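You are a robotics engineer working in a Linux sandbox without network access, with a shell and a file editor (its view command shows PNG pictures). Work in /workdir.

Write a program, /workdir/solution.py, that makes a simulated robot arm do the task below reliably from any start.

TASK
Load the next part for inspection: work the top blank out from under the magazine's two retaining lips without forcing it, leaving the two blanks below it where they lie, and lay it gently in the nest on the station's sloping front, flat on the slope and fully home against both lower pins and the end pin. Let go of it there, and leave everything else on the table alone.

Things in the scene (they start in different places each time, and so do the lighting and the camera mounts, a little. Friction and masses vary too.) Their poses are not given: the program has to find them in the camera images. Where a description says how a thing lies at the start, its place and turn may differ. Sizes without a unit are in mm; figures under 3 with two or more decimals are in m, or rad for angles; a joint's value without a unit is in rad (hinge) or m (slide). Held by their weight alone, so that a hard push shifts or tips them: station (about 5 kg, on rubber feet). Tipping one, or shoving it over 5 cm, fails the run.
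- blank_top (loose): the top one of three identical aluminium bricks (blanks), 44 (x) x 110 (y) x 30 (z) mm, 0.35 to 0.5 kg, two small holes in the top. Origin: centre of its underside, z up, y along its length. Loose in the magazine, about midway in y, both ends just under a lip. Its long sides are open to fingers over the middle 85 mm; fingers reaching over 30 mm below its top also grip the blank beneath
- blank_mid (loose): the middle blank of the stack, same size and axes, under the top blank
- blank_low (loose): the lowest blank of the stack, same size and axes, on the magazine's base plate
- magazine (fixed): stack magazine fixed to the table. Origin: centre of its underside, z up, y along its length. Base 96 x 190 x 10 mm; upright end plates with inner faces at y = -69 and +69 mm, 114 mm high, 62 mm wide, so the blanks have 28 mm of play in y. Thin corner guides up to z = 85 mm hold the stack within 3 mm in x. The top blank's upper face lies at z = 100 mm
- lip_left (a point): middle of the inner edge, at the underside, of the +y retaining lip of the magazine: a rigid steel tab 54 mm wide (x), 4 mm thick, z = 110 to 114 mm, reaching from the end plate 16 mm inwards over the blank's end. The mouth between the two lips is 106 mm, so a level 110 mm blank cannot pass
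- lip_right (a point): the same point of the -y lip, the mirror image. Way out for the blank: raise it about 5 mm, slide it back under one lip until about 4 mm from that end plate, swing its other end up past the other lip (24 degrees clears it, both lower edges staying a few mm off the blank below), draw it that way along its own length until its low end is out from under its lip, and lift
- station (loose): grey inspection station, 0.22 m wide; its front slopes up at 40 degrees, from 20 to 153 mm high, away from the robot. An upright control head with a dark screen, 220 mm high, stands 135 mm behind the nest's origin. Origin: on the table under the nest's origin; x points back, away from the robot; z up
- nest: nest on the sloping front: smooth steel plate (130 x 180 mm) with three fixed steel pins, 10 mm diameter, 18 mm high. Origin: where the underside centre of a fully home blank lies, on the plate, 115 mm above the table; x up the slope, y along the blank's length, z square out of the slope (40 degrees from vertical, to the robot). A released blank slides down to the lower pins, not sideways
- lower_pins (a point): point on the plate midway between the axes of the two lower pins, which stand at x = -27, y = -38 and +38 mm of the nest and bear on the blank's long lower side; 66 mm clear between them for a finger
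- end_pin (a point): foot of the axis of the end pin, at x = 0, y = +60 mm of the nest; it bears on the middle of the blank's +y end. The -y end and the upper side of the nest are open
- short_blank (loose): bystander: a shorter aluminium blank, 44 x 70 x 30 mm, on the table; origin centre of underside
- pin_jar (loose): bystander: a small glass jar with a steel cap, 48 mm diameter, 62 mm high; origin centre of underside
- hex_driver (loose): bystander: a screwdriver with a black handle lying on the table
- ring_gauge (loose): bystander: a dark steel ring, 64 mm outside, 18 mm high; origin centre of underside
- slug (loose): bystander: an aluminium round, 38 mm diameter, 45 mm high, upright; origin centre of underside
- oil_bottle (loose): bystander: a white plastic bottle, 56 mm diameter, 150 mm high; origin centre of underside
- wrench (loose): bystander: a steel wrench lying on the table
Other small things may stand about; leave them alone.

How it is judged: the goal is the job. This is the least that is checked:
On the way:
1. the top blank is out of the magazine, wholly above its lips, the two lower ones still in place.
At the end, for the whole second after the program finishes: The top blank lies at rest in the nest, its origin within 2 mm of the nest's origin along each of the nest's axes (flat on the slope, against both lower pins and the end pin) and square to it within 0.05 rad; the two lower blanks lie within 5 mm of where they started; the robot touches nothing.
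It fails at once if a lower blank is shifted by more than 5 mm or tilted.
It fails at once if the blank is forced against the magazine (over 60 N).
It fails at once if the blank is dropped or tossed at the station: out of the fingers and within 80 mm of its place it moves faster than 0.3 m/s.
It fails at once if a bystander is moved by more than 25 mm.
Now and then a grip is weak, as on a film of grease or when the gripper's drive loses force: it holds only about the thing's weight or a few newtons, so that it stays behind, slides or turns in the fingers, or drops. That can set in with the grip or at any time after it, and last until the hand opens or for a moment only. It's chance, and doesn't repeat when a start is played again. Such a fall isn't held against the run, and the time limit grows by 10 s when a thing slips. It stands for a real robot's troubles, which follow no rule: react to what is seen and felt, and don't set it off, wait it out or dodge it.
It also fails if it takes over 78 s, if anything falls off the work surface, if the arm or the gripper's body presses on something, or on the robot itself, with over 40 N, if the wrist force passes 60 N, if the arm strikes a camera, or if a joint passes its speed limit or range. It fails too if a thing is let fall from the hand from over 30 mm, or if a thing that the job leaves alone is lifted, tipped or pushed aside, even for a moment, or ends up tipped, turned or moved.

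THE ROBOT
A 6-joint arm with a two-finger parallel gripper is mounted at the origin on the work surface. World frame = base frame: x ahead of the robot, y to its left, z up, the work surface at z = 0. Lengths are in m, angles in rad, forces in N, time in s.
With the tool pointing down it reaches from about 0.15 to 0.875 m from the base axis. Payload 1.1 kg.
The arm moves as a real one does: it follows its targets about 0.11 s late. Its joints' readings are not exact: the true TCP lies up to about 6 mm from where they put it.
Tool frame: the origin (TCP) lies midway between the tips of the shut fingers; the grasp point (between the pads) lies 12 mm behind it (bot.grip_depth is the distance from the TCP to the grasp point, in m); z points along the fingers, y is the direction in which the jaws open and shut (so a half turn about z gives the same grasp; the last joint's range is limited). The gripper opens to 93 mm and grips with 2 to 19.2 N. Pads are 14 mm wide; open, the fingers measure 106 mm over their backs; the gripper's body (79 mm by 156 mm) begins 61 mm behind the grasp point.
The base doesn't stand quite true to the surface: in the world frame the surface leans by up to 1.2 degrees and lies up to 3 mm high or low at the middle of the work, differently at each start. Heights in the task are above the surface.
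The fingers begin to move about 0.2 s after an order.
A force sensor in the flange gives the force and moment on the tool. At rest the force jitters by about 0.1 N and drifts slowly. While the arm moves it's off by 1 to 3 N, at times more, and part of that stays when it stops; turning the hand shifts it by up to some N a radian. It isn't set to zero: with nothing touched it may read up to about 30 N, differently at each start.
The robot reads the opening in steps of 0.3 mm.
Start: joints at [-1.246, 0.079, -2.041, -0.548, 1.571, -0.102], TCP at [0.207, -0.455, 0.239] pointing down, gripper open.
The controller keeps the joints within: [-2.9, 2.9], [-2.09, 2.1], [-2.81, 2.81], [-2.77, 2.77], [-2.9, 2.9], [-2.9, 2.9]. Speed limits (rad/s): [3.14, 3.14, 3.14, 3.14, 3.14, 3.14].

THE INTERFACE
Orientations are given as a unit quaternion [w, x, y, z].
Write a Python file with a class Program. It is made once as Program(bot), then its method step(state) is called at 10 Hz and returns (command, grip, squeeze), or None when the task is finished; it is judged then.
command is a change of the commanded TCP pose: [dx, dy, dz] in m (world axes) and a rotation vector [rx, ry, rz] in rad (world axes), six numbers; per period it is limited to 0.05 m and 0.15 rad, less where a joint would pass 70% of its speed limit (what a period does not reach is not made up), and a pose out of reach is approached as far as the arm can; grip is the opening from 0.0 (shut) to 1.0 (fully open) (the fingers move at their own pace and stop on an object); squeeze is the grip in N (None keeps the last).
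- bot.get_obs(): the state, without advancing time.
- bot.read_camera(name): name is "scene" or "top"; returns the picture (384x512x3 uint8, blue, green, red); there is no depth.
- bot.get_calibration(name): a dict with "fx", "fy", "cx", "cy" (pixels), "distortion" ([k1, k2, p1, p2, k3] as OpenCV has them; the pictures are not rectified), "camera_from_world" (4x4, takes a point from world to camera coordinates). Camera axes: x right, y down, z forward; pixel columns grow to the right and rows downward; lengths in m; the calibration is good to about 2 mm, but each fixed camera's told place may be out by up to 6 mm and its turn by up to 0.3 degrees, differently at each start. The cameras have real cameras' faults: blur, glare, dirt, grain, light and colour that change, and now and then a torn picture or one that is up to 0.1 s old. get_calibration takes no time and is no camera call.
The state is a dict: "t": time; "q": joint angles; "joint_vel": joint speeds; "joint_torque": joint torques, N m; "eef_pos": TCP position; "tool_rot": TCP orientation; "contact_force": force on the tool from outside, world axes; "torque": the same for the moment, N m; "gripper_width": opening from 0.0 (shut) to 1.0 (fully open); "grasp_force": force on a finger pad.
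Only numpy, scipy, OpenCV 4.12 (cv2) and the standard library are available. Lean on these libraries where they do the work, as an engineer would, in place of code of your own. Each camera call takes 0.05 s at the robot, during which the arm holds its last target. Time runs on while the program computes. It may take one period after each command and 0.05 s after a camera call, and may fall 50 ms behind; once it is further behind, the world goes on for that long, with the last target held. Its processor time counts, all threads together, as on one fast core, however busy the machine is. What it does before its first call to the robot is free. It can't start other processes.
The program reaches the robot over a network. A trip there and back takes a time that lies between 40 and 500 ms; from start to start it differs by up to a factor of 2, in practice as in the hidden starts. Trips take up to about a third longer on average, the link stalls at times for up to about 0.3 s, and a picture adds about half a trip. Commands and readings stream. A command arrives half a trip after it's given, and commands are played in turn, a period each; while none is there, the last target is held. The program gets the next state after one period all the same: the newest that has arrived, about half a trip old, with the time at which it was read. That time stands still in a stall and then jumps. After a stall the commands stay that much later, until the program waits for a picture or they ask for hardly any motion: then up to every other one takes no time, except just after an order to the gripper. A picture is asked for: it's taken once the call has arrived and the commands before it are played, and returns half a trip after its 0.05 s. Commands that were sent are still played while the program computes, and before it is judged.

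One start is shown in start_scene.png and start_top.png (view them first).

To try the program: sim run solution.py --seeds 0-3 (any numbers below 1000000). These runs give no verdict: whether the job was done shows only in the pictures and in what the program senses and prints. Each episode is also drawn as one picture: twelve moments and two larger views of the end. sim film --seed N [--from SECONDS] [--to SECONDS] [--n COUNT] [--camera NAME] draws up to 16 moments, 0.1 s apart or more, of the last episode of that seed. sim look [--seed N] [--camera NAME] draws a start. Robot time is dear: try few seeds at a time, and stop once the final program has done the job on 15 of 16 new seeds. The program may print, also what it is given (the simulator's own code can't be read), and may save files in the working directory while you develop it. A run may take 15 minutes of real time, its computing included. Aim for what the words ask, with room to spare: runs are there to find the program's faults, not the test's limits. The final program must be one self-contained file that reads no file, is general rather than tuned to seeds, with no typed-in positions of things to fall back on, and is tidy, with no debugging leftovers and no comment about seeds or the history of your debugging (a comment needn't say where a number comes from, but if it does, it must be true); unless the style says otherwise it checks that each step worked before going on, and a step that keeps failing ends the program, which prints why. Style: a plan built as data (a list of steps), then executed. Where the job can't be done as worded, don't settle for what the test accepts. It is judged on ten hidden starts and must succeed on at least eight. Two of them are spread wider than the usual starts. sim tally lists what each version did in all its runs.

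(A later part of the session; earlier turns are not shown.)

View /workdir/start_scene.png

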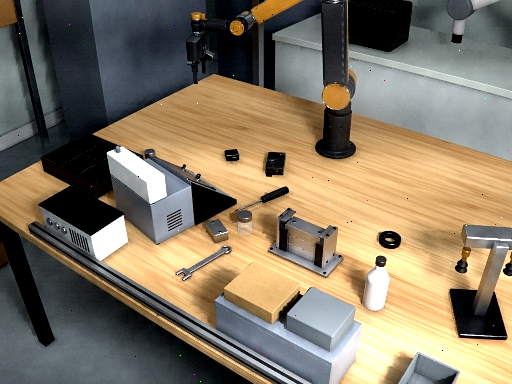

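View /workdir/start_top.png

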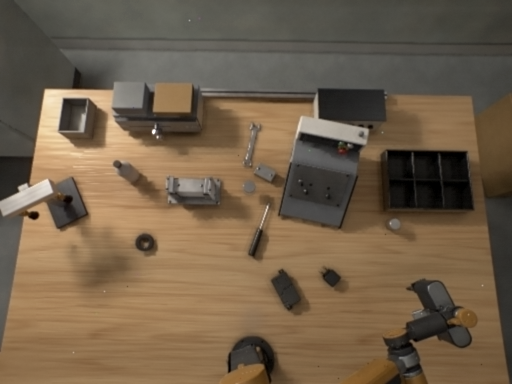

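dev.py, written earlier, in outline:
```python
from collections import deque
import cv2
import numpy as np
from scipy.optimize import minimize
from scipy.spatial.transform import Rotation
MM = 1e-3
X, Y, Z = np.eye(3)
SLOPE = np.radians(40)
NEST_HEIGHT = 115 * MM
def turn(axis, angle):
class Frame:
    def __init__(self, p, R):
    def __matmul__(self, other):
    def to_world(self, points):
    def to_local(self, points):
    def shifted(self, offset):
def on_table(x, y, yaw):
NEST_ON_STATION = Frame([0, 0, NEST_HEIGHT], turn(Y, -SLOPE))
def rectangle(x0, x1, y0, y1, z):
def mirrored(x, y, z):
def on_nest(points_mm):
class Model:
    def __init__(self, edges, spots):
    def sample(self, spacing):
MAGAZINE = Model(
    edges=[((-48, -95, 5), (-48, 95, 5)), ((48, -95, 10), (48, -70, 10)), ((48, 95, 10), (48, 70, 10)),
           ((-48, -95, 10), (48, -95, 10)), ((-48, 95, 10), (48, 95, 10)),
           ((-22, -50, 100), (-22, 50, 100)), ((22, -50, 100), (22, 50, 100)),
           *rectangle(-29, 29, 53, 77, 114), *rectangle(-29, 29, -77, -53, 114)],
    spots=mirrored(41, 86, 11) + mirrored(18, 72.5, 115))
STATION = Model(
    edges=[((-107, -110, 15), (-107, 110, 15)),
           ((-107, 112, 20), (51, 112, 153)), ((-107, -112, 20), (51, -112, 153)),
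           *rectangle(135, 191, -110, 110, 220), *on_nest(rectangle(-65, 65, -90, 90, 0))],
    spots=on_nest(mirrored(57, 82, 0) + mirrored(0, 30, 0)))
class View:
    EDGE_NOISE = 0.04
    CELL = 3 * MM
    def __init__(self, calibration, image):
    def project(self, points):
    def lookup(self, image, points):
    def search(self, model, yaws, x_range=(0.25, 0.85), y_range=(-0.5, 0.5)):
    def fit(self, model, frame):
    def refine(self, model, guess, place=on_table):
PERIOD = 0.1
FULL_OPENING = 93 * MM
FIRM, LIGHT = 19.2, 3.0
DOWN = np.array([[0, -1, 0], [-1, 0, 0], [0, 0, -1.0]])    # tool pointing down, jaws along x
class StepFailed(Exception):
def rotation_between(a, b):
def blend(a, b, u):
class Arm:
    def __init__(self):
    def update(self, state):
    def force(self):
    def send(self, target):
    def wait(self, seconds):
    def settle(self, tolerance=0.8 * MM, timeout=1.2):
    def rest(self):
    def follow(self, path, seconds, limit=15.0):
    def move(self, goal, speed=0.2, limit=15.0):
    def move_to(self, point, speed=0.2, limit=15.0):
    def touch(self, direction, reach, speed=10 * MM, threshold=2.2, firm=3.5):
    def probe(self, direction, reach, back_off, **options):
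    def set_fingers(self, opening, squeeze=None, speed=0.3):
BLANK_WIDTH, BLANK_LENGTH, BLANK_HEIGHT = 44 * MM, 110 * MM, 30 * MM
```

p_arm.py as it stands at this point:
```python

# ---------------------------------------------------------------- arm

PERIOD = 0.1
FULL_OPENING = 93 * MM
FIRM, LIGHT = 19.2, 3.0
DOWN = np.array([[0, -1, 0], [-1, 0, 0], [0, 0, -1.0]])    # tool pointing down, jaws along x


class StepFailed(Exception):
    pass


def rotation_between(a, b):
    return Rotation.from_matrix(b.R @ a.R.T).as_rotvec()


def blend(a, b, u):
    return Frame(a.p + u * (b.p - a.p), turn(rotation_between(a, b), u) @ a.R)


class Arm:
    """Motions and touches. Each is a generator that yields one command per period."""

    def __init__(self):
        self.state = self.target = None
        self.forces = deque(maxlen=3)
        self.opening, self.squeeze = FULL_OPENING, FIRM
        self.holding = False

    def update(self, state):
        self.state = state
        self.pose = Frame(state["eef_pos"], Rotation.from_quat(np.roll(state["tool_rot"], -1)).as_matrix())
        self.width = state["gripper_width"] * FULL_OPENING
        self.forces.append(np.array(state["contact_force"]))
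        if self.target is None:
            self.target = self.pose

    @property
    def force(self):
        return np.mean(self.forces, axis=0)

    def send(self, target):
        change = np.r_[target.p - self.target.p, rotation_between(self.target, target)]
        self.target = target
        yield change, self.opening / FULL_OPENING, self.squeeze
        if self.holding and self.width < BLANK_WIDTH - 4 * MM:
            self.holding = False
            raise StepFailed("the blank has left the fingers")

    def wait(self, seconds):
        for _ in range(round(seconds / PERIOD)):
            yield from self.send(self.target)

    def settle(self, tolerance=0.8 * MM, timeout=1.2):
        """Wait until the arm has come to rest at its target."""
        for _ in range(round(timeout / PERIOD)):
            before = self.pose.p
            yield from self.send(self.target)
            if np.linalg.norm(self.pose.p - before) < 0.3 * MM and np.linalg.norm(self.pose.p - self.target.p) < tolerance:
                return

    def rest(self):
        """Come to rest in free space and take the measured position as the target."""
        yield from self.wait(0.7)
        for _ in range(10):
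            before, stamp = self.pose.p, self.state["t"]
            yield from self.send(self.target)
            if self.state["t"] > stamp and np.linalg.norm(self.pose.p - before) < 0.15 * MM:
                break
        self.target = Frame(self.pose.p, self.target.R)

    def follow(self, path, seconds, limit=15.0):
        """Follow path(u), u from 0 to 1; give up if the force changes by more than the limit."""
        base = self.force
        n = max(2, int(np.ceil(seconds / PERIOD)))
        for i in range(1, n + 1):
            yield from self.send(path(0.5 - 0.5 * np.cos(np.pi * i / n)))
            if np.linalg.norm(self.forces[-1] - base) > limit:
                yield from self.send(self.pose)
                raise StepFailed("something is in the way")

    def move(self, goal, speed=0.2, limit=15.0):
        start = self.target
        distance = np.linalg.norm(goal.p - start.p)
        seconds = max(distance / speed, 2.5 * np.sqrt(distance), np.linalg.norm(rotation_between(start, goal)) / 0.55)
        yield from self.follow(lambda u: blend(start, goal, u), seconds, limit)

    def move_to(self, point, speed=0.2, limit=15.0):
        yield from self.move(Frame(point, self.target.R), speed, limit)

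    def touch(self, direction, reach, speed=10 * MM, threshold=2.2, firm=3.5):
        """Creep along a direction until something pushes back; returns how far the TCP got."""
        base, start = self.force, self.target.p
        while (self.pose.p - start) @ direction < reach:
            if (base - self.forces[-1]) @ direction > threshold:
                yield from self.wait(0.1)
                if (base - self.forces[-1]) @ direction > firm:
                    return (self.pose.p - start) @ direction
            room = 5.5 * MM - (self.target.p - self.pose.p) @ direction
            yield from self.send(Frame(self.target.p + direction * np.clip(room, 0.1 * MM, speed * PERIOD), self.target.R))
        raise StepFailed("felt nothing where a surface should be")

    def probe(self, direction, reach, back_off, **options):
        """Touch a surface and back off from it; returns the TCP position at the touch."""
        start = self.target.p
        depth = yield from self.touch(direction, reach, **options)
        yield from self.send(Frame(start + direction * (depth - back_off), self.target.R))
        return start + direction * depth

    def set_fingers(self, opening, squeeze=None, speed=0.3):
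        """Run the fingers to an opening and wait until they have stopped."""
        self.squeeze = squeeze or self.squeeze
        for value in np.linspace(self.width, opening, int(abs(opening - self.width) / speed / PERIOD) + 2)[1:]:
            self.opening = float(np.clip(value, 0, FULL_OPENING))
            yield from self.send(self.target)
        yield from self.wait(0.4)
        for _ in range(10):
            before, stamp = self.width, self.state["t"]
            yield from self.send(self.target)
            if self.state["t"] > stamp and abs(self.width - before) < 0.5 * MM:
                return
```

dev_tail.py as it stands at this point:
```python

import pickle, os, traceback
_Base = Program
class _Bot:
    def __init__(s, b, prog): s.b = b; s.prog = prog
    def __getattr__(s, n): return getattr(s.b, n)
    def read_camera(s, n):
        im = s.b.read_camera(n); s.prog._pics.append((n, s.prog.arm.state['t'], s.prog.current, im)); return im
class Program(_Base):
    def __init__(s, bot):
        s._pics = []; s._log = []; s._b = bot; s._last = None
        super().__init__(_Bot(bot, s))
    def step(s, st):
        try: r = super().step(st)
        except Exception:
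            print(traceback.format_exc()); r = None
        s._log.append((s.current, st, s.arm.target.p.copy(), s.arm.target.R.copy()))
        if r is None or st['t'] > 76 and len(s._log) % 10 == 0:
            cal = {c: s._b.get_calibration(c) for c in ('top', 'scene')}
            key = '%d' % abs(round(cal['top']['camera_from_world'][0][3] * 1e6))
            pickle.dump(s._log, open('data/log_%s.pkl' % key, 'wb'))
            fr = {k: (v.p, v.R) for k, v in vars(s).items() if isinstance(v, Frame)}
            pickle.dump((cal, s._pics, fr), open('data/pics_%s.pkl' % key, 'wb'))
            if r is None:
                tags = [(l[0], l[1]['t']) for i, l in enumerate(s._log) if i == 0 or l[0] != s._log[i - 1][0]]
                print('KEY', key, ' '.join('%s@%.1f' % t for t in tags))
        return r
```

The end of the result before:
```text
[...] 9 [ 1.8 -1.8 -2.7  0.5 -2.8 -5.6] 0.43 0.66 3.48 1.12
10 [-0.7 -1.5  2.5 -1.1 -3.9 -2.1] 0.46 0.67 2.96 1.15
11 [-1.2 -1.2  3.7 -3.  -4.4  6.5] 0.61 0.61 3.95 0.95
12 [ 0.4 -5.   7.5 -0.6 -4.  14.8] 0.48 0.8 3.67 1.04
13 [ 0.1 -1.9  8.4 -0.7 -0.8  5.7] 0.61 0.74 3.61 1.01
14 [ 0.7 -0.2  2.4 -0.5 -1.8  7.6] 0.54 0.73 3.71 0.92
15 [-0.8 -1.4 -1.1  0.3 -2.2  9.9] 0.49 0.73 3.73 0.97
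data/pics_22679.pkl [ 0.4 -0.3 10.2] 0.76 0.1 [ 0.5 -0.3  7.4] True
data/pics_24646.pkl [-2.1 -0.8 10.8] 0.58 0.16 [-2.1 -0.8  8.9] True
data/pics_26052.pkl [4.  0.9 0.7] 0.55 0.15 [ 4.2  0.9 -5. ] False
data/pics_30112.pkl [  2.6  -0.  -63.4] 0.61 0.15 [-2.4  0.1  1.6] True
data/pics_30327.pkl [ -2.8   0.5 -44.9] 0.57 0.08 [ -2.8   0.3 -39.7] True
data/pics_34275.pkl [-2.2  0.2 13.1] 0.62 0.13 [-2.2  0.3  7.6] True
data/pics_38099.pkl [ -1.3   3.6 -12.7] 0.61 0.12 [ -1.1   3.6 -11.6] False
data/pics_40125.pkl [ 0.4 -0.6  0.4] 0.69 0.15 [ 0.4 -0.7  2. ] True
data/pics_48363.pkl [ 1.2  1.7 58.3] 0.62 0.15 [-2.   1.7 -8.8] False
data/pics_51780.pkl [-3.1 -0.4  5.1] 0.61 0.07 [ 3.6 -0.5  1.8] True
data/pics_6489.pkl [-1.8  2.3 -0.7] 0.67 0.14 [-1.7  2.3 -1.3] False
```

```bash
cd /workdir; cat > p_arm.py <<'E'


# ---------------------------------------------------------------- arm

PERIOD = 0.1
FULL_OPENING = 93 * MM
FIRM, LIGHT = 19.2, 3.0         # squeezes, N
FINGER_HALF_WIDTH = 7 * MM
DOWN = np.array([[0, -1, 0], [-1, 0, 0], [0, 0, -1.0]])    # tool pointing down, jaws along x


class StepFailed(Exception):
    pass


def require(condition, complaint):
    if not condition:
        raise StepFailed(complaint)


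class Arm:
    """Motions and touches. Each is a generator that yields one command per period."""

    MAX_LEAD = 5.5 * MM         # of the target over the TCP while feeling; bounds the force if the link stalls

    def __init__(self):
        self.state = self.pose = self.width = self.target = None
        self.forces = deque(maxlen=3)
        self.opening, self.squeeze = FULL_OPENING, FIRM
        self.holding = False

    def update(self, state):
        self.state = state
        self.pose = Frame(state["eef_pos"], Rotation.from_quat(np.roll(state["tool_rot"], -1)).as_matrix())
        self.width = state["gripper_width"] * FULL_OPENING
        self.forces.append(np.array(state["contact_force"]))
        self.target = self.target or self.pose

    @property
    def force(self):
        return np.mean(self.forces, axis=0)

    def send(self, target):
        change = np.r_[target.p - self.target.p, rotation_between(self.target, target)]
        self.target = target
        yield change, self.opening / FULL_OPENING, self.squeeze
        if self.holding and self.width < BLANK_WIDTH - 4 * MM:
            self.holding = False
            raise StepFailed("the blank has left the fingers")

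    def wait(self, seconds):
        for _ in range(round(seconds / PERIOD)):
            yield from self.send(self.target)

    def wait_until_steady(self, reading, tolerance, at_least):
        """Wait until two fresh states in a row give the same reading."""
        yield from self.wait(at_least)
        for _ in range(10):
            value, stamp = reading(), self.state["t"]
            yield from self.send(self.target)
            if self.state["t"] > stamp + PERIOD / 2 and np.linalg.norm(reading() - value) < tolerance:
                return

    def settle(self, at_least=0.4):
        yield from self.wait_until_steady(lambda: self.pose.p, 0.15 * MM, at_least)

    def follow(self, path, seconds, limit=15.0):
        """Follow path(u), u from 0 to 1; stop if the force changes by more than the limit."""
        base = self.force
        n = max(2, int(np.ceil(seconds / PERIOD)))
        for i in range(1, n + 1):
            yield from self.send(path(0.5 - 0.5 * np.cos(np.pi * i / n)))
            if np.linalg.norm(self.forces[-1] - base) > limit:
                yield from self.send(blend(self.target, self.pose, min(1, 45 * MM / self.lead())))
                raise StepFailed("something is in the way")

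    def lead(self):
        return max(np.linalg.norm(self.target.p - self.pose.p), 0.33 * np.linalg.norm(rotation_between(self.pose, self.target)), MM)

    def move(self, goal, speed=0.2, limit=15.0, arc=0.0):
        """Move in a straight line, or in an arc of the given height over it."""
        start = self.target
        distance = np.linalg.norm(goal.p - start.p) + arc
        seconds = max(distance / speed, 2.7 * np.sqrt(distance), np.linalg.norm(rotation_between(start, goal)) / 0.5)
        yield from self.follow(lambda u: blend(start, goal, u).moved(Z * arc * np.sin(np.pi * u)), seconds, limit)

    def move_to(self, point, **options):
        yield from self.move(Frame(point, self.target.R), **options)

    def arrive(self, goal, **options):
        """Move to a pose in free space, and make up for whatever the controller has cut off on the way."""
        for _ in range(3):
            yield from self.move(goal, **options)
            yield from self.settle(0.6)
            if self.lead() < 2.5 * MM:
                self.target = Frame(self.pose.p, goal.R)
                return
            self.target = self.pose
        raise StepFailed("the arm does not get to its target")

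    def probe(self, direction, reach, back_off, speed=9 * MM, brisk=0.0, firm=3.5):
        """Creep along a direction until something pushes back firmly, then back off from it.

        The first stretch, of length brisk, is covered faster. Returns where the touch was, or None."""
        base, start = self.force, self.target.p

        def depth():
            return (self.pose.p - start) @ direction

        def push():
            return (base - self.forces[-1]) @ direction

        while depth() < reach:
            if push() > 2.0:
                yield from self.wait(PERIOD)
                if push() > firm:
                    touched = start + direction * depth()
                    yield from self.send(Frame(touched - direction * back_off, self.target.R))
                    return touched
            ahead = (self.target.p - start) @ direction
            pace = 15 * MM if ahead < brisk else speed
            advance = np.clip(self.MAX_LEAD - (ahead - depth()), 0.1 * MM, pace * PERIOD)
            yield from self.send(self.target.moved(direction * advance))
        return None

    def set_fingers(self, opening, squeeze=FIRM, speed=1.0):
        """Run the fingers towards an opening and wait until they have stopped."""
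        self.squeeze = squeeze
        for value in np.linspace(self.width, opening, int(abs(opening - self.width) / speed / PERIOD) + 2)[1:]:
            self.opening = float(np.clip(value, 0, FULL_OPENING))
            yield from self.send(self.target)
        yield from self.wait_until_steady(lambda: self.width, 0.5 * MM, 0.4)
E
cat > p_job.py <<'E'


# ---------------------------------------------------------------- job

TIP_HEIGHT = 5 * MM             # of the fingertips over the blank's underside
END_GAP = 4 * MM                # between blank and end plate during the swing
SWING, DRAW = np.radians(25), 22 * MM
CARRY_HEIGHT = 190 * MM
NEST_APPROACH = np.array([17, -14, 30]) * MM    # clear of all three pins
WORK_AREA = (0.25, 0.85), (-0.5, 0.5)
LAST_LOOK = 71.0                # s; any later, a blank that was felt home is not looked at again


class Job:
    """The actions that the plans are made of. An action may return the name of the plan to go on with."""

    def __init__(self, bot, arm):
        self.bot, self.arm = bot, arm
        self.first_view = None
        self.magazine_seen = self.nest_seen = None      # where the camera puts them
        self.magazine = self.blank = None               # where the arm finds them
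        self.side = 1                   # the end of the magazine, +y or -y, by which the blank leaves
        self.hand = None                # the tool's pose in the blank's frame
        self.empty_force = None
        self.way_out = None             # (angle, distance drawn) that the blank has got to in the magazine
        self.felt_home = False

    @property
    def camera_error(self):
        return self.magazine.p - self.magazine_seen.p

    @property
    def nest(self):
        return self.nest_seen.moved(self.camera_error)

    def look(self):
        pictures = [self.bot.read_camera("top") for _ in range(3)]
        return View(self.bot.get_calibration("top"), np.median(pictures, axis=0))

    def correct_magazine(self, axis, touched, nominal):
        self.magazine = self.magazine.shifted(axis * (self.magazine.to_local(touched) @ axis - nominal))

    def go_over(self, goal):
        """Travel high with shut fingers and come down on a pose along the fingers' direction."""
        self.arm.opening = 0
        above = goal.shifted([0, 0, -(max(CARRY_HEIGHT - goal.p[2], 30 * MM))])
        yield from self.arm.move(above, speed=0.28, arc=0.15 * np.linalg.norm(above.p - self.arm.target.p))
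        yield from self.arm.arrive(goal)

    def withdraw(self):
        """Pull the hand back along the fingers."""
        yield from self.arm.wait(0.2)
        distance = max(CARRY_HEIGHT - self.arm.target.p[2], 20 * MM)
        yield from self.arm.move(self.arm.target.shifted([0, 0, -distance]), limit=30)

    def park(self):
        """Get out of the camera's view of the work."""
        azimuth = np.copysign(1.1, self.arm.target.p[1])
        goal = Frame(turn(Z, azimuth) @ [0.42, 0, 0.28], turn(Z, azimuth / 2) @ DOWN)
        yield from self.arm.move(goal, speed=0.25)
        yield from self.arm.wait(0.2)

    # -- finding the magazine

    def locate(self):
        yield from self.arm.wait(PERIOD)
        view = self.first_view = self.look()
        magazine, magazine_score = view.find(MAGAZINE, TABLE, *WORK_AREA, yaw_limit=0.85, candidates=3)
        station, station_score = view.find(STATION, TABLE, *WORK_AREA, yaw_limit=0.7)
        require(magazine_score > 0.3, "the magazine is not to be seen")
        require(station_score > 0.45, "the station is not to be seen")
        self.magazine = self.magazine_seen = planar(*magazine)
        self.nest_seen = planar(*station) @ NEST_ON_STATION
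        self.side = np.copysign(1, self.magazine.to_local(self.nest_seen.p)[1])

    def feel_stack(self):
        yield from self.go_over(self.magazine @ Frame([0, 0, STACK_TOP + 16 * MM], DOWN))
        touched = yield from self.arm.probe(-Z, 34 * MM, back_off=5 * MM, brisk=10 * MM)
        require(touched is not None, "felt no stack")
        self.correct_magazine(Z, touched, STACK_TOP)
        yield from self.arm.wait(0.3)

    def feel_lip(self):
        yield from self.arm.move_to(self.magazine.to_world([0, -self.side * 27 * MM, STACK_TOP + 5 * MM]))
        yield from self.arm.wait(0.3)
        touched = yield from self.arm.probe(-self.side * self.magazine.R[:, 1], 38 * MM, back_off=4 * MM, brisk=8 * MM)
        require(touched is not None, "felt no lip")
        self.correct_magazine(Y, touched, -self.side * (LIP_EDGE - FINGER_HALF_WIDTH))
        self.blank = self.magazine.shifted([0, 0, BED])
        yield from self.arm.wait(0.3)

    # -- gripping

    def grip(self, opening):
        """Grip the blank across its middle, starting from just over it."""
        arm = self.arm
        self.felt_home = False
        arm.opening = opening
        yield from arm.move(self.blank @ Frame([0, 0, BLANK_HEIGHT + 6 * MM], DOWN), limit=25)
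        yield from arm.wait_until_steady(lambda: arm.width, 2 * MM, 0.2)
        yield from arm.move_to(self.blank.to_world([0, 0, TIP_HEIGHT]), speed=0.035, limit=8)
        yield from arm.settle()
        self.empty_force = arm.force
        yield from arm.set_fingers(BLANK_WIDTH - 8 * MM, LIGHT, speed=0.1)
        push = (arm.force - self.empty_force) @ self.blank.R[:, 0]
        if abs(push) > 2.5:             # one finger has pushed the blank against a stop
            shift = np.sign(push) * ((arm.width - BLANK_WIDTH) / 2 + GUIDE_PLAY)
            self.blank = self.blank.shifted([self.blank.to_local(arm.pose.p)[0] + shift, 0, 0])
            yield from arm.move_to(self.blank.to_world([0, 0, TIP_HEIGHT]), speed=0.015)
            yield from arm.settle()
        yield from arm.set_fingers(0)
        require(abs(arm.width - BLANK_WIDTH) < 2.5 * MM, "the fingers are not on the blank's sides")
        self.hand = Frame([0, 0, TIP_HEIGHT], DOWN)
        arm.holding = True

    def take_weight(self):
        yield from self.arm.move_to(self.blank.to_world(self.hand.p) + 5 * MM * Z)
        yield from self.arm.settle(0.7)
        require(self.empty_force[2] - self.arm.force[2] > 2.3, "the blank does not come up with the fingers")
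        self.check_squeeze()

    def check_squeeze(self):
        require(self.arm.state["grasp_force"] > FIRM / 2, "the grip has lost its force")

    def open_hand(self):
        self.arm.holding = False
        yield from self.arm.set_fingers(BLANK_WIDTH + 20 * MM, speed=0.04)
        require(self.arm.width > BLANK_WIDTH + 10 * MM, "the fingers do not open")

    # -- the way out of the magazine

    def centre_between_guides(self):
        touched = yield from self.arm.probe(self.magazine.R[:, 0], 10 * MM, back_off=GUIDE_PLAY, speed=6 * MM, firm=3.0)
        require(touched is not None, "felt no corner guide")
        self.correct_magazine(X, touched, GUIDE_PLAY)
        self.blank = self.magazine.shifted([0, self.magazine.to_local(touched)[1], BED])
        yield from self.arm.wait(0.6)

    def slide_to_end_plate(self):
        """The touch on the end plate tells where along its length the blank is held."""
        stop = -self.side * (END_PLATE - BLANK_LENGTH / 2)
        way = abs(stop - self.magazine.to_local(self.arm.target.p)[1])
        touched = yield from self.arm.probe(-self.side * self.magazine.R[:, 1], way + 14 * MM, back_off=END_GAP,
                                            speed=7 * MM, brisk=way - 5 * MM, firm=5.0)
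        self.blank = self.magazine.shifted([0, stop + self.side * END_GAP, BED])
        if touched is None:
            yield from self.arm.move_to(self.arm.target.p + self.side * self.magazine.R[:, 1] * 14 * MM)
            raise StepFailed("the fingers slide along the blank")
        offset = self.magazine.to_local(touched)[1] - stop
        self.hand = Frame([0, offset, TIP_HEIGHT], DOWN)
        yield from self.arm.wait(0.5)
        require(abs(offset) < 4.5 * MM, "the blank is held off its middle")
        self.check_squeeze()

    def tilted(self, angle, drawn):
        """The tool's pose with the blank's low end midway between the lip and the blank below."""
        sin, cos = np.sin(angle), np.cos(angle)
        reach = END_PLATE - END_GAP
        ceiling = LIP_UNDERSIDE - BLANK_HEIGHT * cos - (reach - LIP_EDGE) * sin / cos
        low_edge = Frame([0, -self.side * (reach - BLANK_HEIGHT * sin), (BED + ceiling) / 2], turn(X, self.side * angle))
        return self.magazine @ low_edge.shifted([0, self.side * (BLANK_LENGTH / 2 + drawn), 0]) @ self.hand

    def work_blank(self, angle, drawn):
        """Take the blank from where it is on its way out to another angle or distance."""
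        start, end = self.way_out, np.array([angle, drawn])

        def path(u):
            self.way_out = start + u * (end - start)
            return self.tilted(*self.way_out)

        yield from self.arm.follow(path, np.abs(end - start) @ [2.8 / SWING, 1.2 / DRAW], limit=8)
        yield from self.arm.wait(0.2)

    def swing(self):
        self.way_out = np.zeros(2)
        yield from self.work_blank(SWING, 0)
        self.check_squeeze()

    def draw(self):
        yield from self.work_blank(SWING, DRAW)
        self.check_squeeze()

    def draw_leaning(self):
        yield from self.arm.move_to(self.arm.target.p + self.side * self.blank.R[:, 1] * 16 * MM, speed=0.015, limit=8)

    def lift_clear(self):
        goal = [*self.arm.target.p[:2], LIP_TOP + 44 * MM]
        yield from self.arm.move_to(goal, speed=0.05, limit=8)

    def back_in(self):
        """Take the way out backwards; if the blank meets something, it is supported and can be let go there."""
        try:
            yield from self.arm.wait(0.4)
            if self.way_out[1] > 0:
                yield from self.work_blank(self.way_out[0], 0)
            yield from self.work_blank(0, 0)
            yield from self.lower()
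        except StepFailed:
            return "feel for it in the magazine"

    def lower(self):
        """Set the blank back on what it was lifted from."""
        self.arm.holding = False
        height = self.blank.to_local(self.arm.target.p)[2] - TIP_HEIGHT
        yield from self.arm.probe(-Z, max(height, MM), back_off=0, speed=7 * MM, firm=2.5)

    def feel_in_magazine(self):
        """A blank lost in the magazine lies flat on the stack or leans on the lip; its height tells which."""
        point = self.magazine.to_world([0, self.side * 5 * MM, 150 * MM])
        yield from self.go_over(Frame(point, self.magazine.R @ turn(X, self.side * SWING) @ DOWN))
        touched = yield from self.arm.probe(-Z, 58 * MM, back_off=6 * MM, brisk=18 * MM)
        if touched is None:
            return "look for it"
        _, y, z = self.magazine.to_local(touched)
        yield from self.arm.wait(0.3)
        if z < STACK_TOP + 7 * MM:
            self.blank = self.magazine.shifted([0, -self.side * 5 * MM, BED])
            return "extract"

        def misfit(angle):
            return LIP_TOP + BLANK_HEIGHT / np.cos(angle) - (LIP_EDGE - abs(y)) * np.tan(angle) - z

        require(misfit(0.3) > 0 > misfit(0.85), "the blank lies on top of the magazine")
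        angle = max(brentq(misfit, 0.3, 0.85), np.arcsin((LIP_TOP - BED) / BLANK_LENGTH))
        low_edge = Frame([0, self.side * (LIP_EDGE - (LIP_TOP - BED) / np.tan(angle)), BED], turn(X, self.side * angle))
        self.blank = self.magazine @ low_edge.shifted([0, self.side * BLANK_LENGTH / 2, 0])
        return "take off the lip"

    # -- the nest

    def carry(self):
        arm = self.arm
        ready = self.nest.shifted(NEST_APPROACH) @ self.hand
        level = self.nest.R @ NEST_ON_STATION.R.T @ DOWN
        over = Frame([*ready.shifted([0, 0, -40 * MM]).p[:2], CARRY_HEIGHT], level)
        if np.linalg.norm((over.p - arm.target.p)[:2]) > 60 * MM:
            heading = arm.target.R[:, 1]
            upright = turn(Z, np.arctan2(-heading[1], -heading[0])) @ DOWN
            yield from arm.move(Frame([*arm.target.p[:2], CARRY_HEIGHT - 10 * MM], upright), speed=0.12)
            yield from arm.move(over)
        yield from arm.arrive(ready)

    def feel_nest(self, direction, reach, back_off, **options):
        """Touch the nest with the blank; returns how far from the expected place that happened."""
        touched = yield from self.arm.probe(self.nest.R @ direction, reach, back_off, **options)
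        require(touched is not None, "felt nothing")
        yield from self.arm.wait(0.6)
        return (self.nest.to_local(touched) - self.hand.p) @ direction

    def lay_on_plate(self):
        yield from self.feel_nest(-Z, 46 * MM, back_off=1.5 * MM, speed=5 * MM, brisk=20 * MM)

    def slide_to_lower_pins(self):
        miss = yield from self.feel_nest(-X, 32 * MM, back_off=1.2 * MM, speed=7 * MM, brisk=8 * MM, firm=5.0)
        require(miss > -13 * MM, "the blank stopped short of the pins")

    def slide_to_end_pin(self):
        miss = yield from self.feel_nest(Y, 25 * MM, back_off=0, speed=7 * MM, brisk=5 * MM, firm=6.0)
        self.felt_home = abs(miss) < 7 * MM and self.arm.state["grasp_force"] > FIRM / 2

    def bed_down(self):
        """Give up the small clearances from the plate and the lower pins that were kept while sliding."""
        yield from self.arm.move_to(self.arm.target.p - self.nest.R @ [0.8 * MM, 0, 1.2 * MM])
        yield from self.arm.wait(0.5)

    def push_home(self):
        """Push the blank's open end with shut fingers until the end pin stops it."""
        start = self.nest.to_local(self.blank.p)[1] - BLANK_LENGTH / 2 - FINGER_HALF_WIDTH - 13 * MM
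        yield from self.go_over(self.nest @ Frame([0, start, BLANK_HEIGHT + 12 * MM], DOWN))
        touched = yield from self.arm.probe(-self.nest.R[:, 2], 56 * MM, back_off=9 * MM, speed=7 * MM, brisk=32 * MM)
        require(touched is not None and self.nest.to_local(touched)[2] < 15 * MM, "the fingers did not get down beside the blank")
        yield from self.arm.wait(0.6)
        home = -BLANK_LENGTH / 2 - FINGER_HALF_WIDTH
        touched = yield from self.arm.probe(self.nest.R[:, 1], home - start + 9 * MM, back_off=6 * MM, firm=6.0)
        require(touched is not None, "felt no end pin")
        yield from self.arm.wait(0.5)
        self.felt_home = True

    def time_for_a_look(self):
        yield from self.arm.settle(PERIOD)
        if self.felt_home and self.arm.state["t"] > LAST_LOOK:
            return "done"

    def inspect(self):
        """See where the blank lies, and choose the plan to go on with."""
        yield from self.arm.wait(PERIOD)
        view = self.look()
        model = blank_model(self.nest_seen.to_local(view.eye))
        (x, y, yaw), score = view.find(model, self.nest_seen, (-0.021, 0.036), (-0.045, 0.021), 0.9, before=self.first_view)
        if score > 0.33:
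            self.blank = self.nest @ planar(x, y, yaw)
            if abs(x) > 7 * MM or abs(yaw) > 0.12 or not -20 * MM < y < 6 * MM:
                return "pick up"
            return "done" if self.felt_home and y > -3 * MM else "push home"
        top_face = Model(rectangle(-22, 22, -55, 55, 30))
        (x, y, yaw), score = view.find(top_face, TABLE, *WORK_AREA, np.pi / 2, before=self.first_view)
        in_magazine = np.linalg.norm([x, y] - self.magazine_seen.p[:2]) < 50 * MM
        if score < 0.4 or in_magazine:
            raise StepFailed("the blank is neither in the nest nor on the table")
        x, y, yaw = view.refine(blank_model(planar(x, y, yaw).to_local(view.eye)), TABLE, np.array([x, y, yaw]))
        least = np.arctan2(y, x) - 1.1  # of the two equal grips, the one within the last joint's range
        self.blank = planar(x, y, least + (yaw - least) % np.pi).moved(self.camera_error)
        return "pick up"

    def feel_blank(self):
        """Touch the upper face of a blank that the camera has found."""
        yield from self.go_over(self.blank @ Frame([0, 0, BLANK_HEIGHT + 24 * MM], DOWN))
        touched = yield from self.arm.probe(-self.blank.R[:, 2], 38 * MM, back_off=5 * MM, speed=7 * MM, brisk=14 * MM)
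        require(touched is not None, "felt no blank")
        self.blank = self.blank.shifted([0, 0, self.blank.to_local(touched)[2] - BLANK_HEIGHT])
        yield from self.arm.wait(0.3)

    def lift_off(self):
        yield from self.arm.move(self.arm.target.shifted([0, 0, -30 * MM]), speed=0.05)
        yield from self.arm.wait(0.3)


# ---------------------------------------------------------------- plans

class Step(NamedTuple):
    name: str
    action: Callable
    if_failed: str = None       # the plan to go on with; None ends the program
    if_lost: str = None         # the same, if the blank is no longer in the fingers


WITHDRAW = Step("withdraw the hand", Job.withdraw)
OPEN = Step("open the hand", Job.open_hand)
LOOK = [
    WITHDRAW,
    Step("check the time", Job.time_for_a_look),
    Step("clear the view", Job.park),
    Step("see where the blank lies", Job.inspect, "feel for it in the magazine"),
]
RELEASE = [Step("bed the blank down", Job.bed_down, "let go"), OPEN, *LOOK]
DELIVER = [
    Step("carry the blank to the nest", Job.carry, "deliver again", "look for it"),
    Step("lay it on the plate", Job.lay_on_plate, "deliver again", "look for it"),
    Step("slide it down to the lower pins", Job.slide_to_lower_pins, "deliver again", "look for it"),
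    Step("slide it along to the end pin", Job.slide_to_end_pin, "release", "look for it"),
    *RELEASE,
]
EXTRACT = [
    Step("grip the top blank", lambda job: job.grip(FULL_OPENING), "feel for it in the magazine"),
    Step("raise it off the stack", Job.take_weight, "set back", "feel for it in the magazine"),
    Step("centre it between the guides", Job.centre_between_guides, "set back", "feel for it in the magazine"),
    Step("slide it back under one lip", Job.slide_to_end_plate, "set back", "feel for it in the magazine"),
    Step("swing its other end up", Job.swing, "back in", "feel for it in the magazine"),
    Step("draw it out from under the lip", Job.draw, "back in", "feel for it in the magazine"),
    Step("lift it clear", Job.lift_clear, "feel for it in the magazine"),
    *DELIVER,
]
START = [
    Step("find the magazine and the station", Job.locate, "start"),
    Step("feel the top of the stack", Job.feel_stack, "start again"),
    Step("feel a lip", Job.feel_lip, "start again"),
    *EXTRACT,
]
PLANS = {
    "start": START,
    "start again": [WITHDRAW, Step("clear the view", Job.park), *START],
    "extract": EXTRACT,
    "set back": [Step("set the blank back on the stack", Job.lower), OPEN, *EXTRACT],
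    "back in": [Step("take the blank back in", Job.back_in), OPEN, *EXTRACT],
    "feel for it in the magazine": [
        Step("make sure the hand is empty", Job.empty_hand),
        WITHDRAW,
        Step("feel for the blank in the magazine", Job.feel_in_magazine),
    ],
    "take off the lip": [
        Step("grip the leaning blank", lambda job: job.grip(70 * MM), "feel for it in the magazine"),
        Step("raise the leaning blank", Job.take_weight, "feel for it in the magazine"),
        Step("draw the leaning blank out", Job.draw_leaning, "feel for it in the magazine"),
        Step("lift it clear", Job.lift_clear, "feel for it in the magazine"),
        *DELIVER,
    ],
    "pick up": [
        Step("feel the fallen blank", Job.feel_blank, "look for it"),
        Step("grip the fallen blank", lambda job: job.grip(68 * MM), "let go"),
        Step("lift the fallen blank", Job.lift_off, "let go"),
        *DELIVER,
    ],
    "deliver again": [Step("lift the blank off", Job.lift_off, None, "look for it"), *DELIVER],
    "release": RELEASE,
    "let go": [Step("make sure the hand is empty", Job.empty_hand), *LOOK],
    "look for it": LOOK,
    "push home": [Step("push the blank home", Job.push_home, "look for it"), *LOOK],
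    "done": [],
}
MAX_FAILURES = 3                # of any one step


class Program:
    def __init__(self, bot):
        self.arm = Arm()
        self.job = Job(bot, self.arm)
        self.commands = self.execute(PLANS["start"])

    def step(self, state):
        self.arm.update(state)
        return next(self.commands, None)

    def execute(self, steps):
        plan, failures = deque(steps), Counter()
        while plan:
            step = plan.popleft()
            try:
                sequel = yield from step.action(self.job)
            except StepFailed as reason:
                failures[step.name] += 1
                sequel = step.if_failed if self.arm.holding else step.if_lost or step.if_failed
                if sequel is None or failures[step.name] >= MAX_FAILURES:
                    print(f"Giving up: could not {step.name}: {reason}.")
                    return
                print(f"{self.arm.state['t']:.1f} s: could not {step.name}: {reason}.")
            if sequel:
                plan = deque(PLANS[sequel])
        print("The blank is home in the nest.")
E
python3 - <<'E'
s=open('/workdir/p_job.py').read()
s=s.replace('''    # -- the way out of the magazine
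''','''    def empty_hand(self):
        """Open the fingers, unless they have already shut on nothing."""
        yield from self.arm.wait(0.2)
        if self.arm.width > 10 * MM:
            yield from self.open_hand()

    # -- the way out of the magazine
''')
open('/workdir/p_job.py','w').write(s)
E
cat > dev_tail.py <<'E'

import pickle, os, traceback
INJECT = {}
_Base = Program
_cur = ['', 0.0]
def _wrap(st):
    def act(job):
        _cur[:] = [st.name, job.arm.state['t']]
        return (yield from st.action(job))
    return st._replace(action=act)
for _k in PLANS: PLANS[_k] = [_wrap(_s) for _s in PLANS[_k]]
_probe = Arm.probe
_touches = []
def probe(s, d, *a, **k):
    p0 = s.target.p; r = yield from _probe(s, d, *a, **k)
    _touches.append('%s' % (None if r is None else round((r - p0) @ d * 1e3, 1))); return r
Arm.probe = probe
_find = View.find
def find(s, *a, **k):
    r = _find(s, *a, **k); _touches.append('[%s %.2f]' % (np.round(r[0] * 1e3).astype(int), r[1])); return r
View.find = find
class _Bot:
    def __init__(s, b, prog): s.b = b; s.prog = prog
    def __getattr__(s, n): return getattr(s.b, n)
    def read_camera(s, n):
        im = s.b.read_camera(n); s.prog._pics.append((n, s.prog.arm.state['t'], _cur[0], im)); return im
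class Program(_Base):
    def __init__(s, bot):
        s._pics = []; s._log = []; s._b = bot; s._inj = None; s._done = False
        super().__init__(_Bot(bot, s))
        s.cal = {c: bot.get_calibration(c) for c in ('top', 'scene')}
        s.key = '%d' % abs(round(s.cal['top']['camera_from_world'][0][3] * 1e6))
    def step(s, st):
        try: r = super().step(st)
        except Exception:
            print(traceback.format_exc()); r = None
        inj = INJECT.get(s.key)
        if inj and r is not None and not s._done:
            name, delay, kind, dur = inj
            if s._inj is None and _cur[0].startswith(name) and st['t'] - _cur[1] >= delay:
                s._inj = st['t']; print('INJECT', inj, st['t'])
            if s._inj is not None:
                if st['t'] - s._inj > dur or s.arm.opening > 0.05: s._done = True
                elif kind == 'open': r = (r[0], 0.53, r[2])
                else: r = (r[0], r[1], kind)
        s._log.append((_cur[0], st, s.arm.target.p.copy(), s.arm.target.R.copy()))
        if r is None or st['t'] > 74 and len(s._log) % 10 == 0:
            pickle.dump(s._log, open('data/log_%s.pkl' % s.key, 'wb'))
            fr = {k: (v.p, v.R) for k, v in vars(s.job).items() if isinstance(v, Frame)}
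            pickle.dump((s.cal, s._pics, fr), open('data/pic2_%s.pkl' % s.key, 'wb'))
            if r is None:
                tags = [(l[0][:9], l[1]['t']) for i, l in enumerate(s._log) if i == 0 or l[0] != s._log[i - 1][0]]
                print('KEY', s.key, '|'.join('%s@%.0f' % t for t in tags)); print(' '.join(_touches))
        return r
E
cat > mk.sh <<'E'
cat p_vision.py p_arm.py p_job.py > solution.py; cat solution.py dev_tail.py > dev.py; [ -n "$1" ] && echo "INJECT.update($1)" >> dev.py; python3 -c "import dev"
E
sh mk.sh; sim run dev.py --seeds 11-14 | grep -v drawn
```

```text
seed 11: ran (49.18 s, 0.67 s of it while the program computed)
  peaks (forces smoothed over 0.04 s; joint_speed as a share of its limit): {'wrist_N': 11.01, 'joint_speed': 0.51}
  printed:
    The blank is home in the nest.
    KEY 15623 find the @0|feel the @0|feel a li@9|grip the @12|raise it @17|centre it@18|slide it @20|swing its@22|draw it o@25|lift it c@27|carry the@28|lay it on@33|slide it @36|slide it @39|bed the b@42|open the @43|withdraw @44|check the@45|clear the@45|see where@47
    [[ 573  183 -286] 0.40] [[ 554 -195 -137] 0.66] 24.5 20.6 3.4 12.4 27.7 16.1 14.4 [[-4  2  7] 0.44]
seed 12: ran (48.48 s, 0.83 s of it while the program computed)
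  peaks (forces smoothed over 0.04 s; joint_speed as a share of its limit): {'wrist_N': 11.43, 'joint_speed': 0.38}
  printed:
    The blank is home in the nest.
    KEY 38364 find the @0|feel the @0|feel a li@9|grip the @12|raise it @16|centre it@17|slide it @18|swing its@21|draw it o@24|lift it c@25|carry the@26|lay it on@32|slide it @36|slide it @38|bed the b@41|open the @42|withdraw @43|check the@44|clear the@44|see where@47
    [[ 604  270 -210] 0.62] [[ 564 -267  107] 0.61] 21.8 14.1 0.9 15.1 27.1 13.1 17.3 [[-3  0 13] 0.55]
seed 13: ran (52.15 s, 1.18 s of it while the program computed)
  peaks (forces smoothed over 0.04 s; joint_speed as a share of its limit): {'wrist_N': 15.98, 'joint_speed': 0.45}
  printed:
    The blank is home in the nest.
    KEY 7538 find the @0|feel the @0|feel a li@7|grip the @11|raise it @16|centre it@17|slide it @18|swing its@21|draw it o@24|lift it c@26|carry the@27|lay it on@32|slide it @37|slide it @40|bed the b@45|open the @46|withdraw @47|check the@48|clear the@48|see where@50
    [[ 476 -280  172] 0.54] [[617 226  51] 0.73] 21.2 19.2 2.6 16.6 30.7 16.4 18.6 [[-3 -2 51] 0.62]
seed 14: ran (47.5 s, 0.83 s of it while the program computed)
  peaks (forces smoothed over 0.04 s; joint_speed as a share of its limit): {'wrist_N': 11.61, 'joint_speed': 0.45}
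  printed:
    The blank is home in the nest.
    KEY 15141 find the @0|feel the @0|feel a li@7|grip the @11|raise it @15|centre it@16|slide it @17|swing its@20|draw it o@23|lift it c@24|carry the@25|lay it on@30|slide it @35|slide it @38|bed the b@40|open the @41|withdraw @42|check the@43|clear the@43|see where@46
    [[ 561 -137  294] 0.61] [[558 218 -38] 0.73] 20.2 23.2 -0.3 14.4 35.5 15.7 11.1 [[ 4 -1  4] 0.53]
4 run
```

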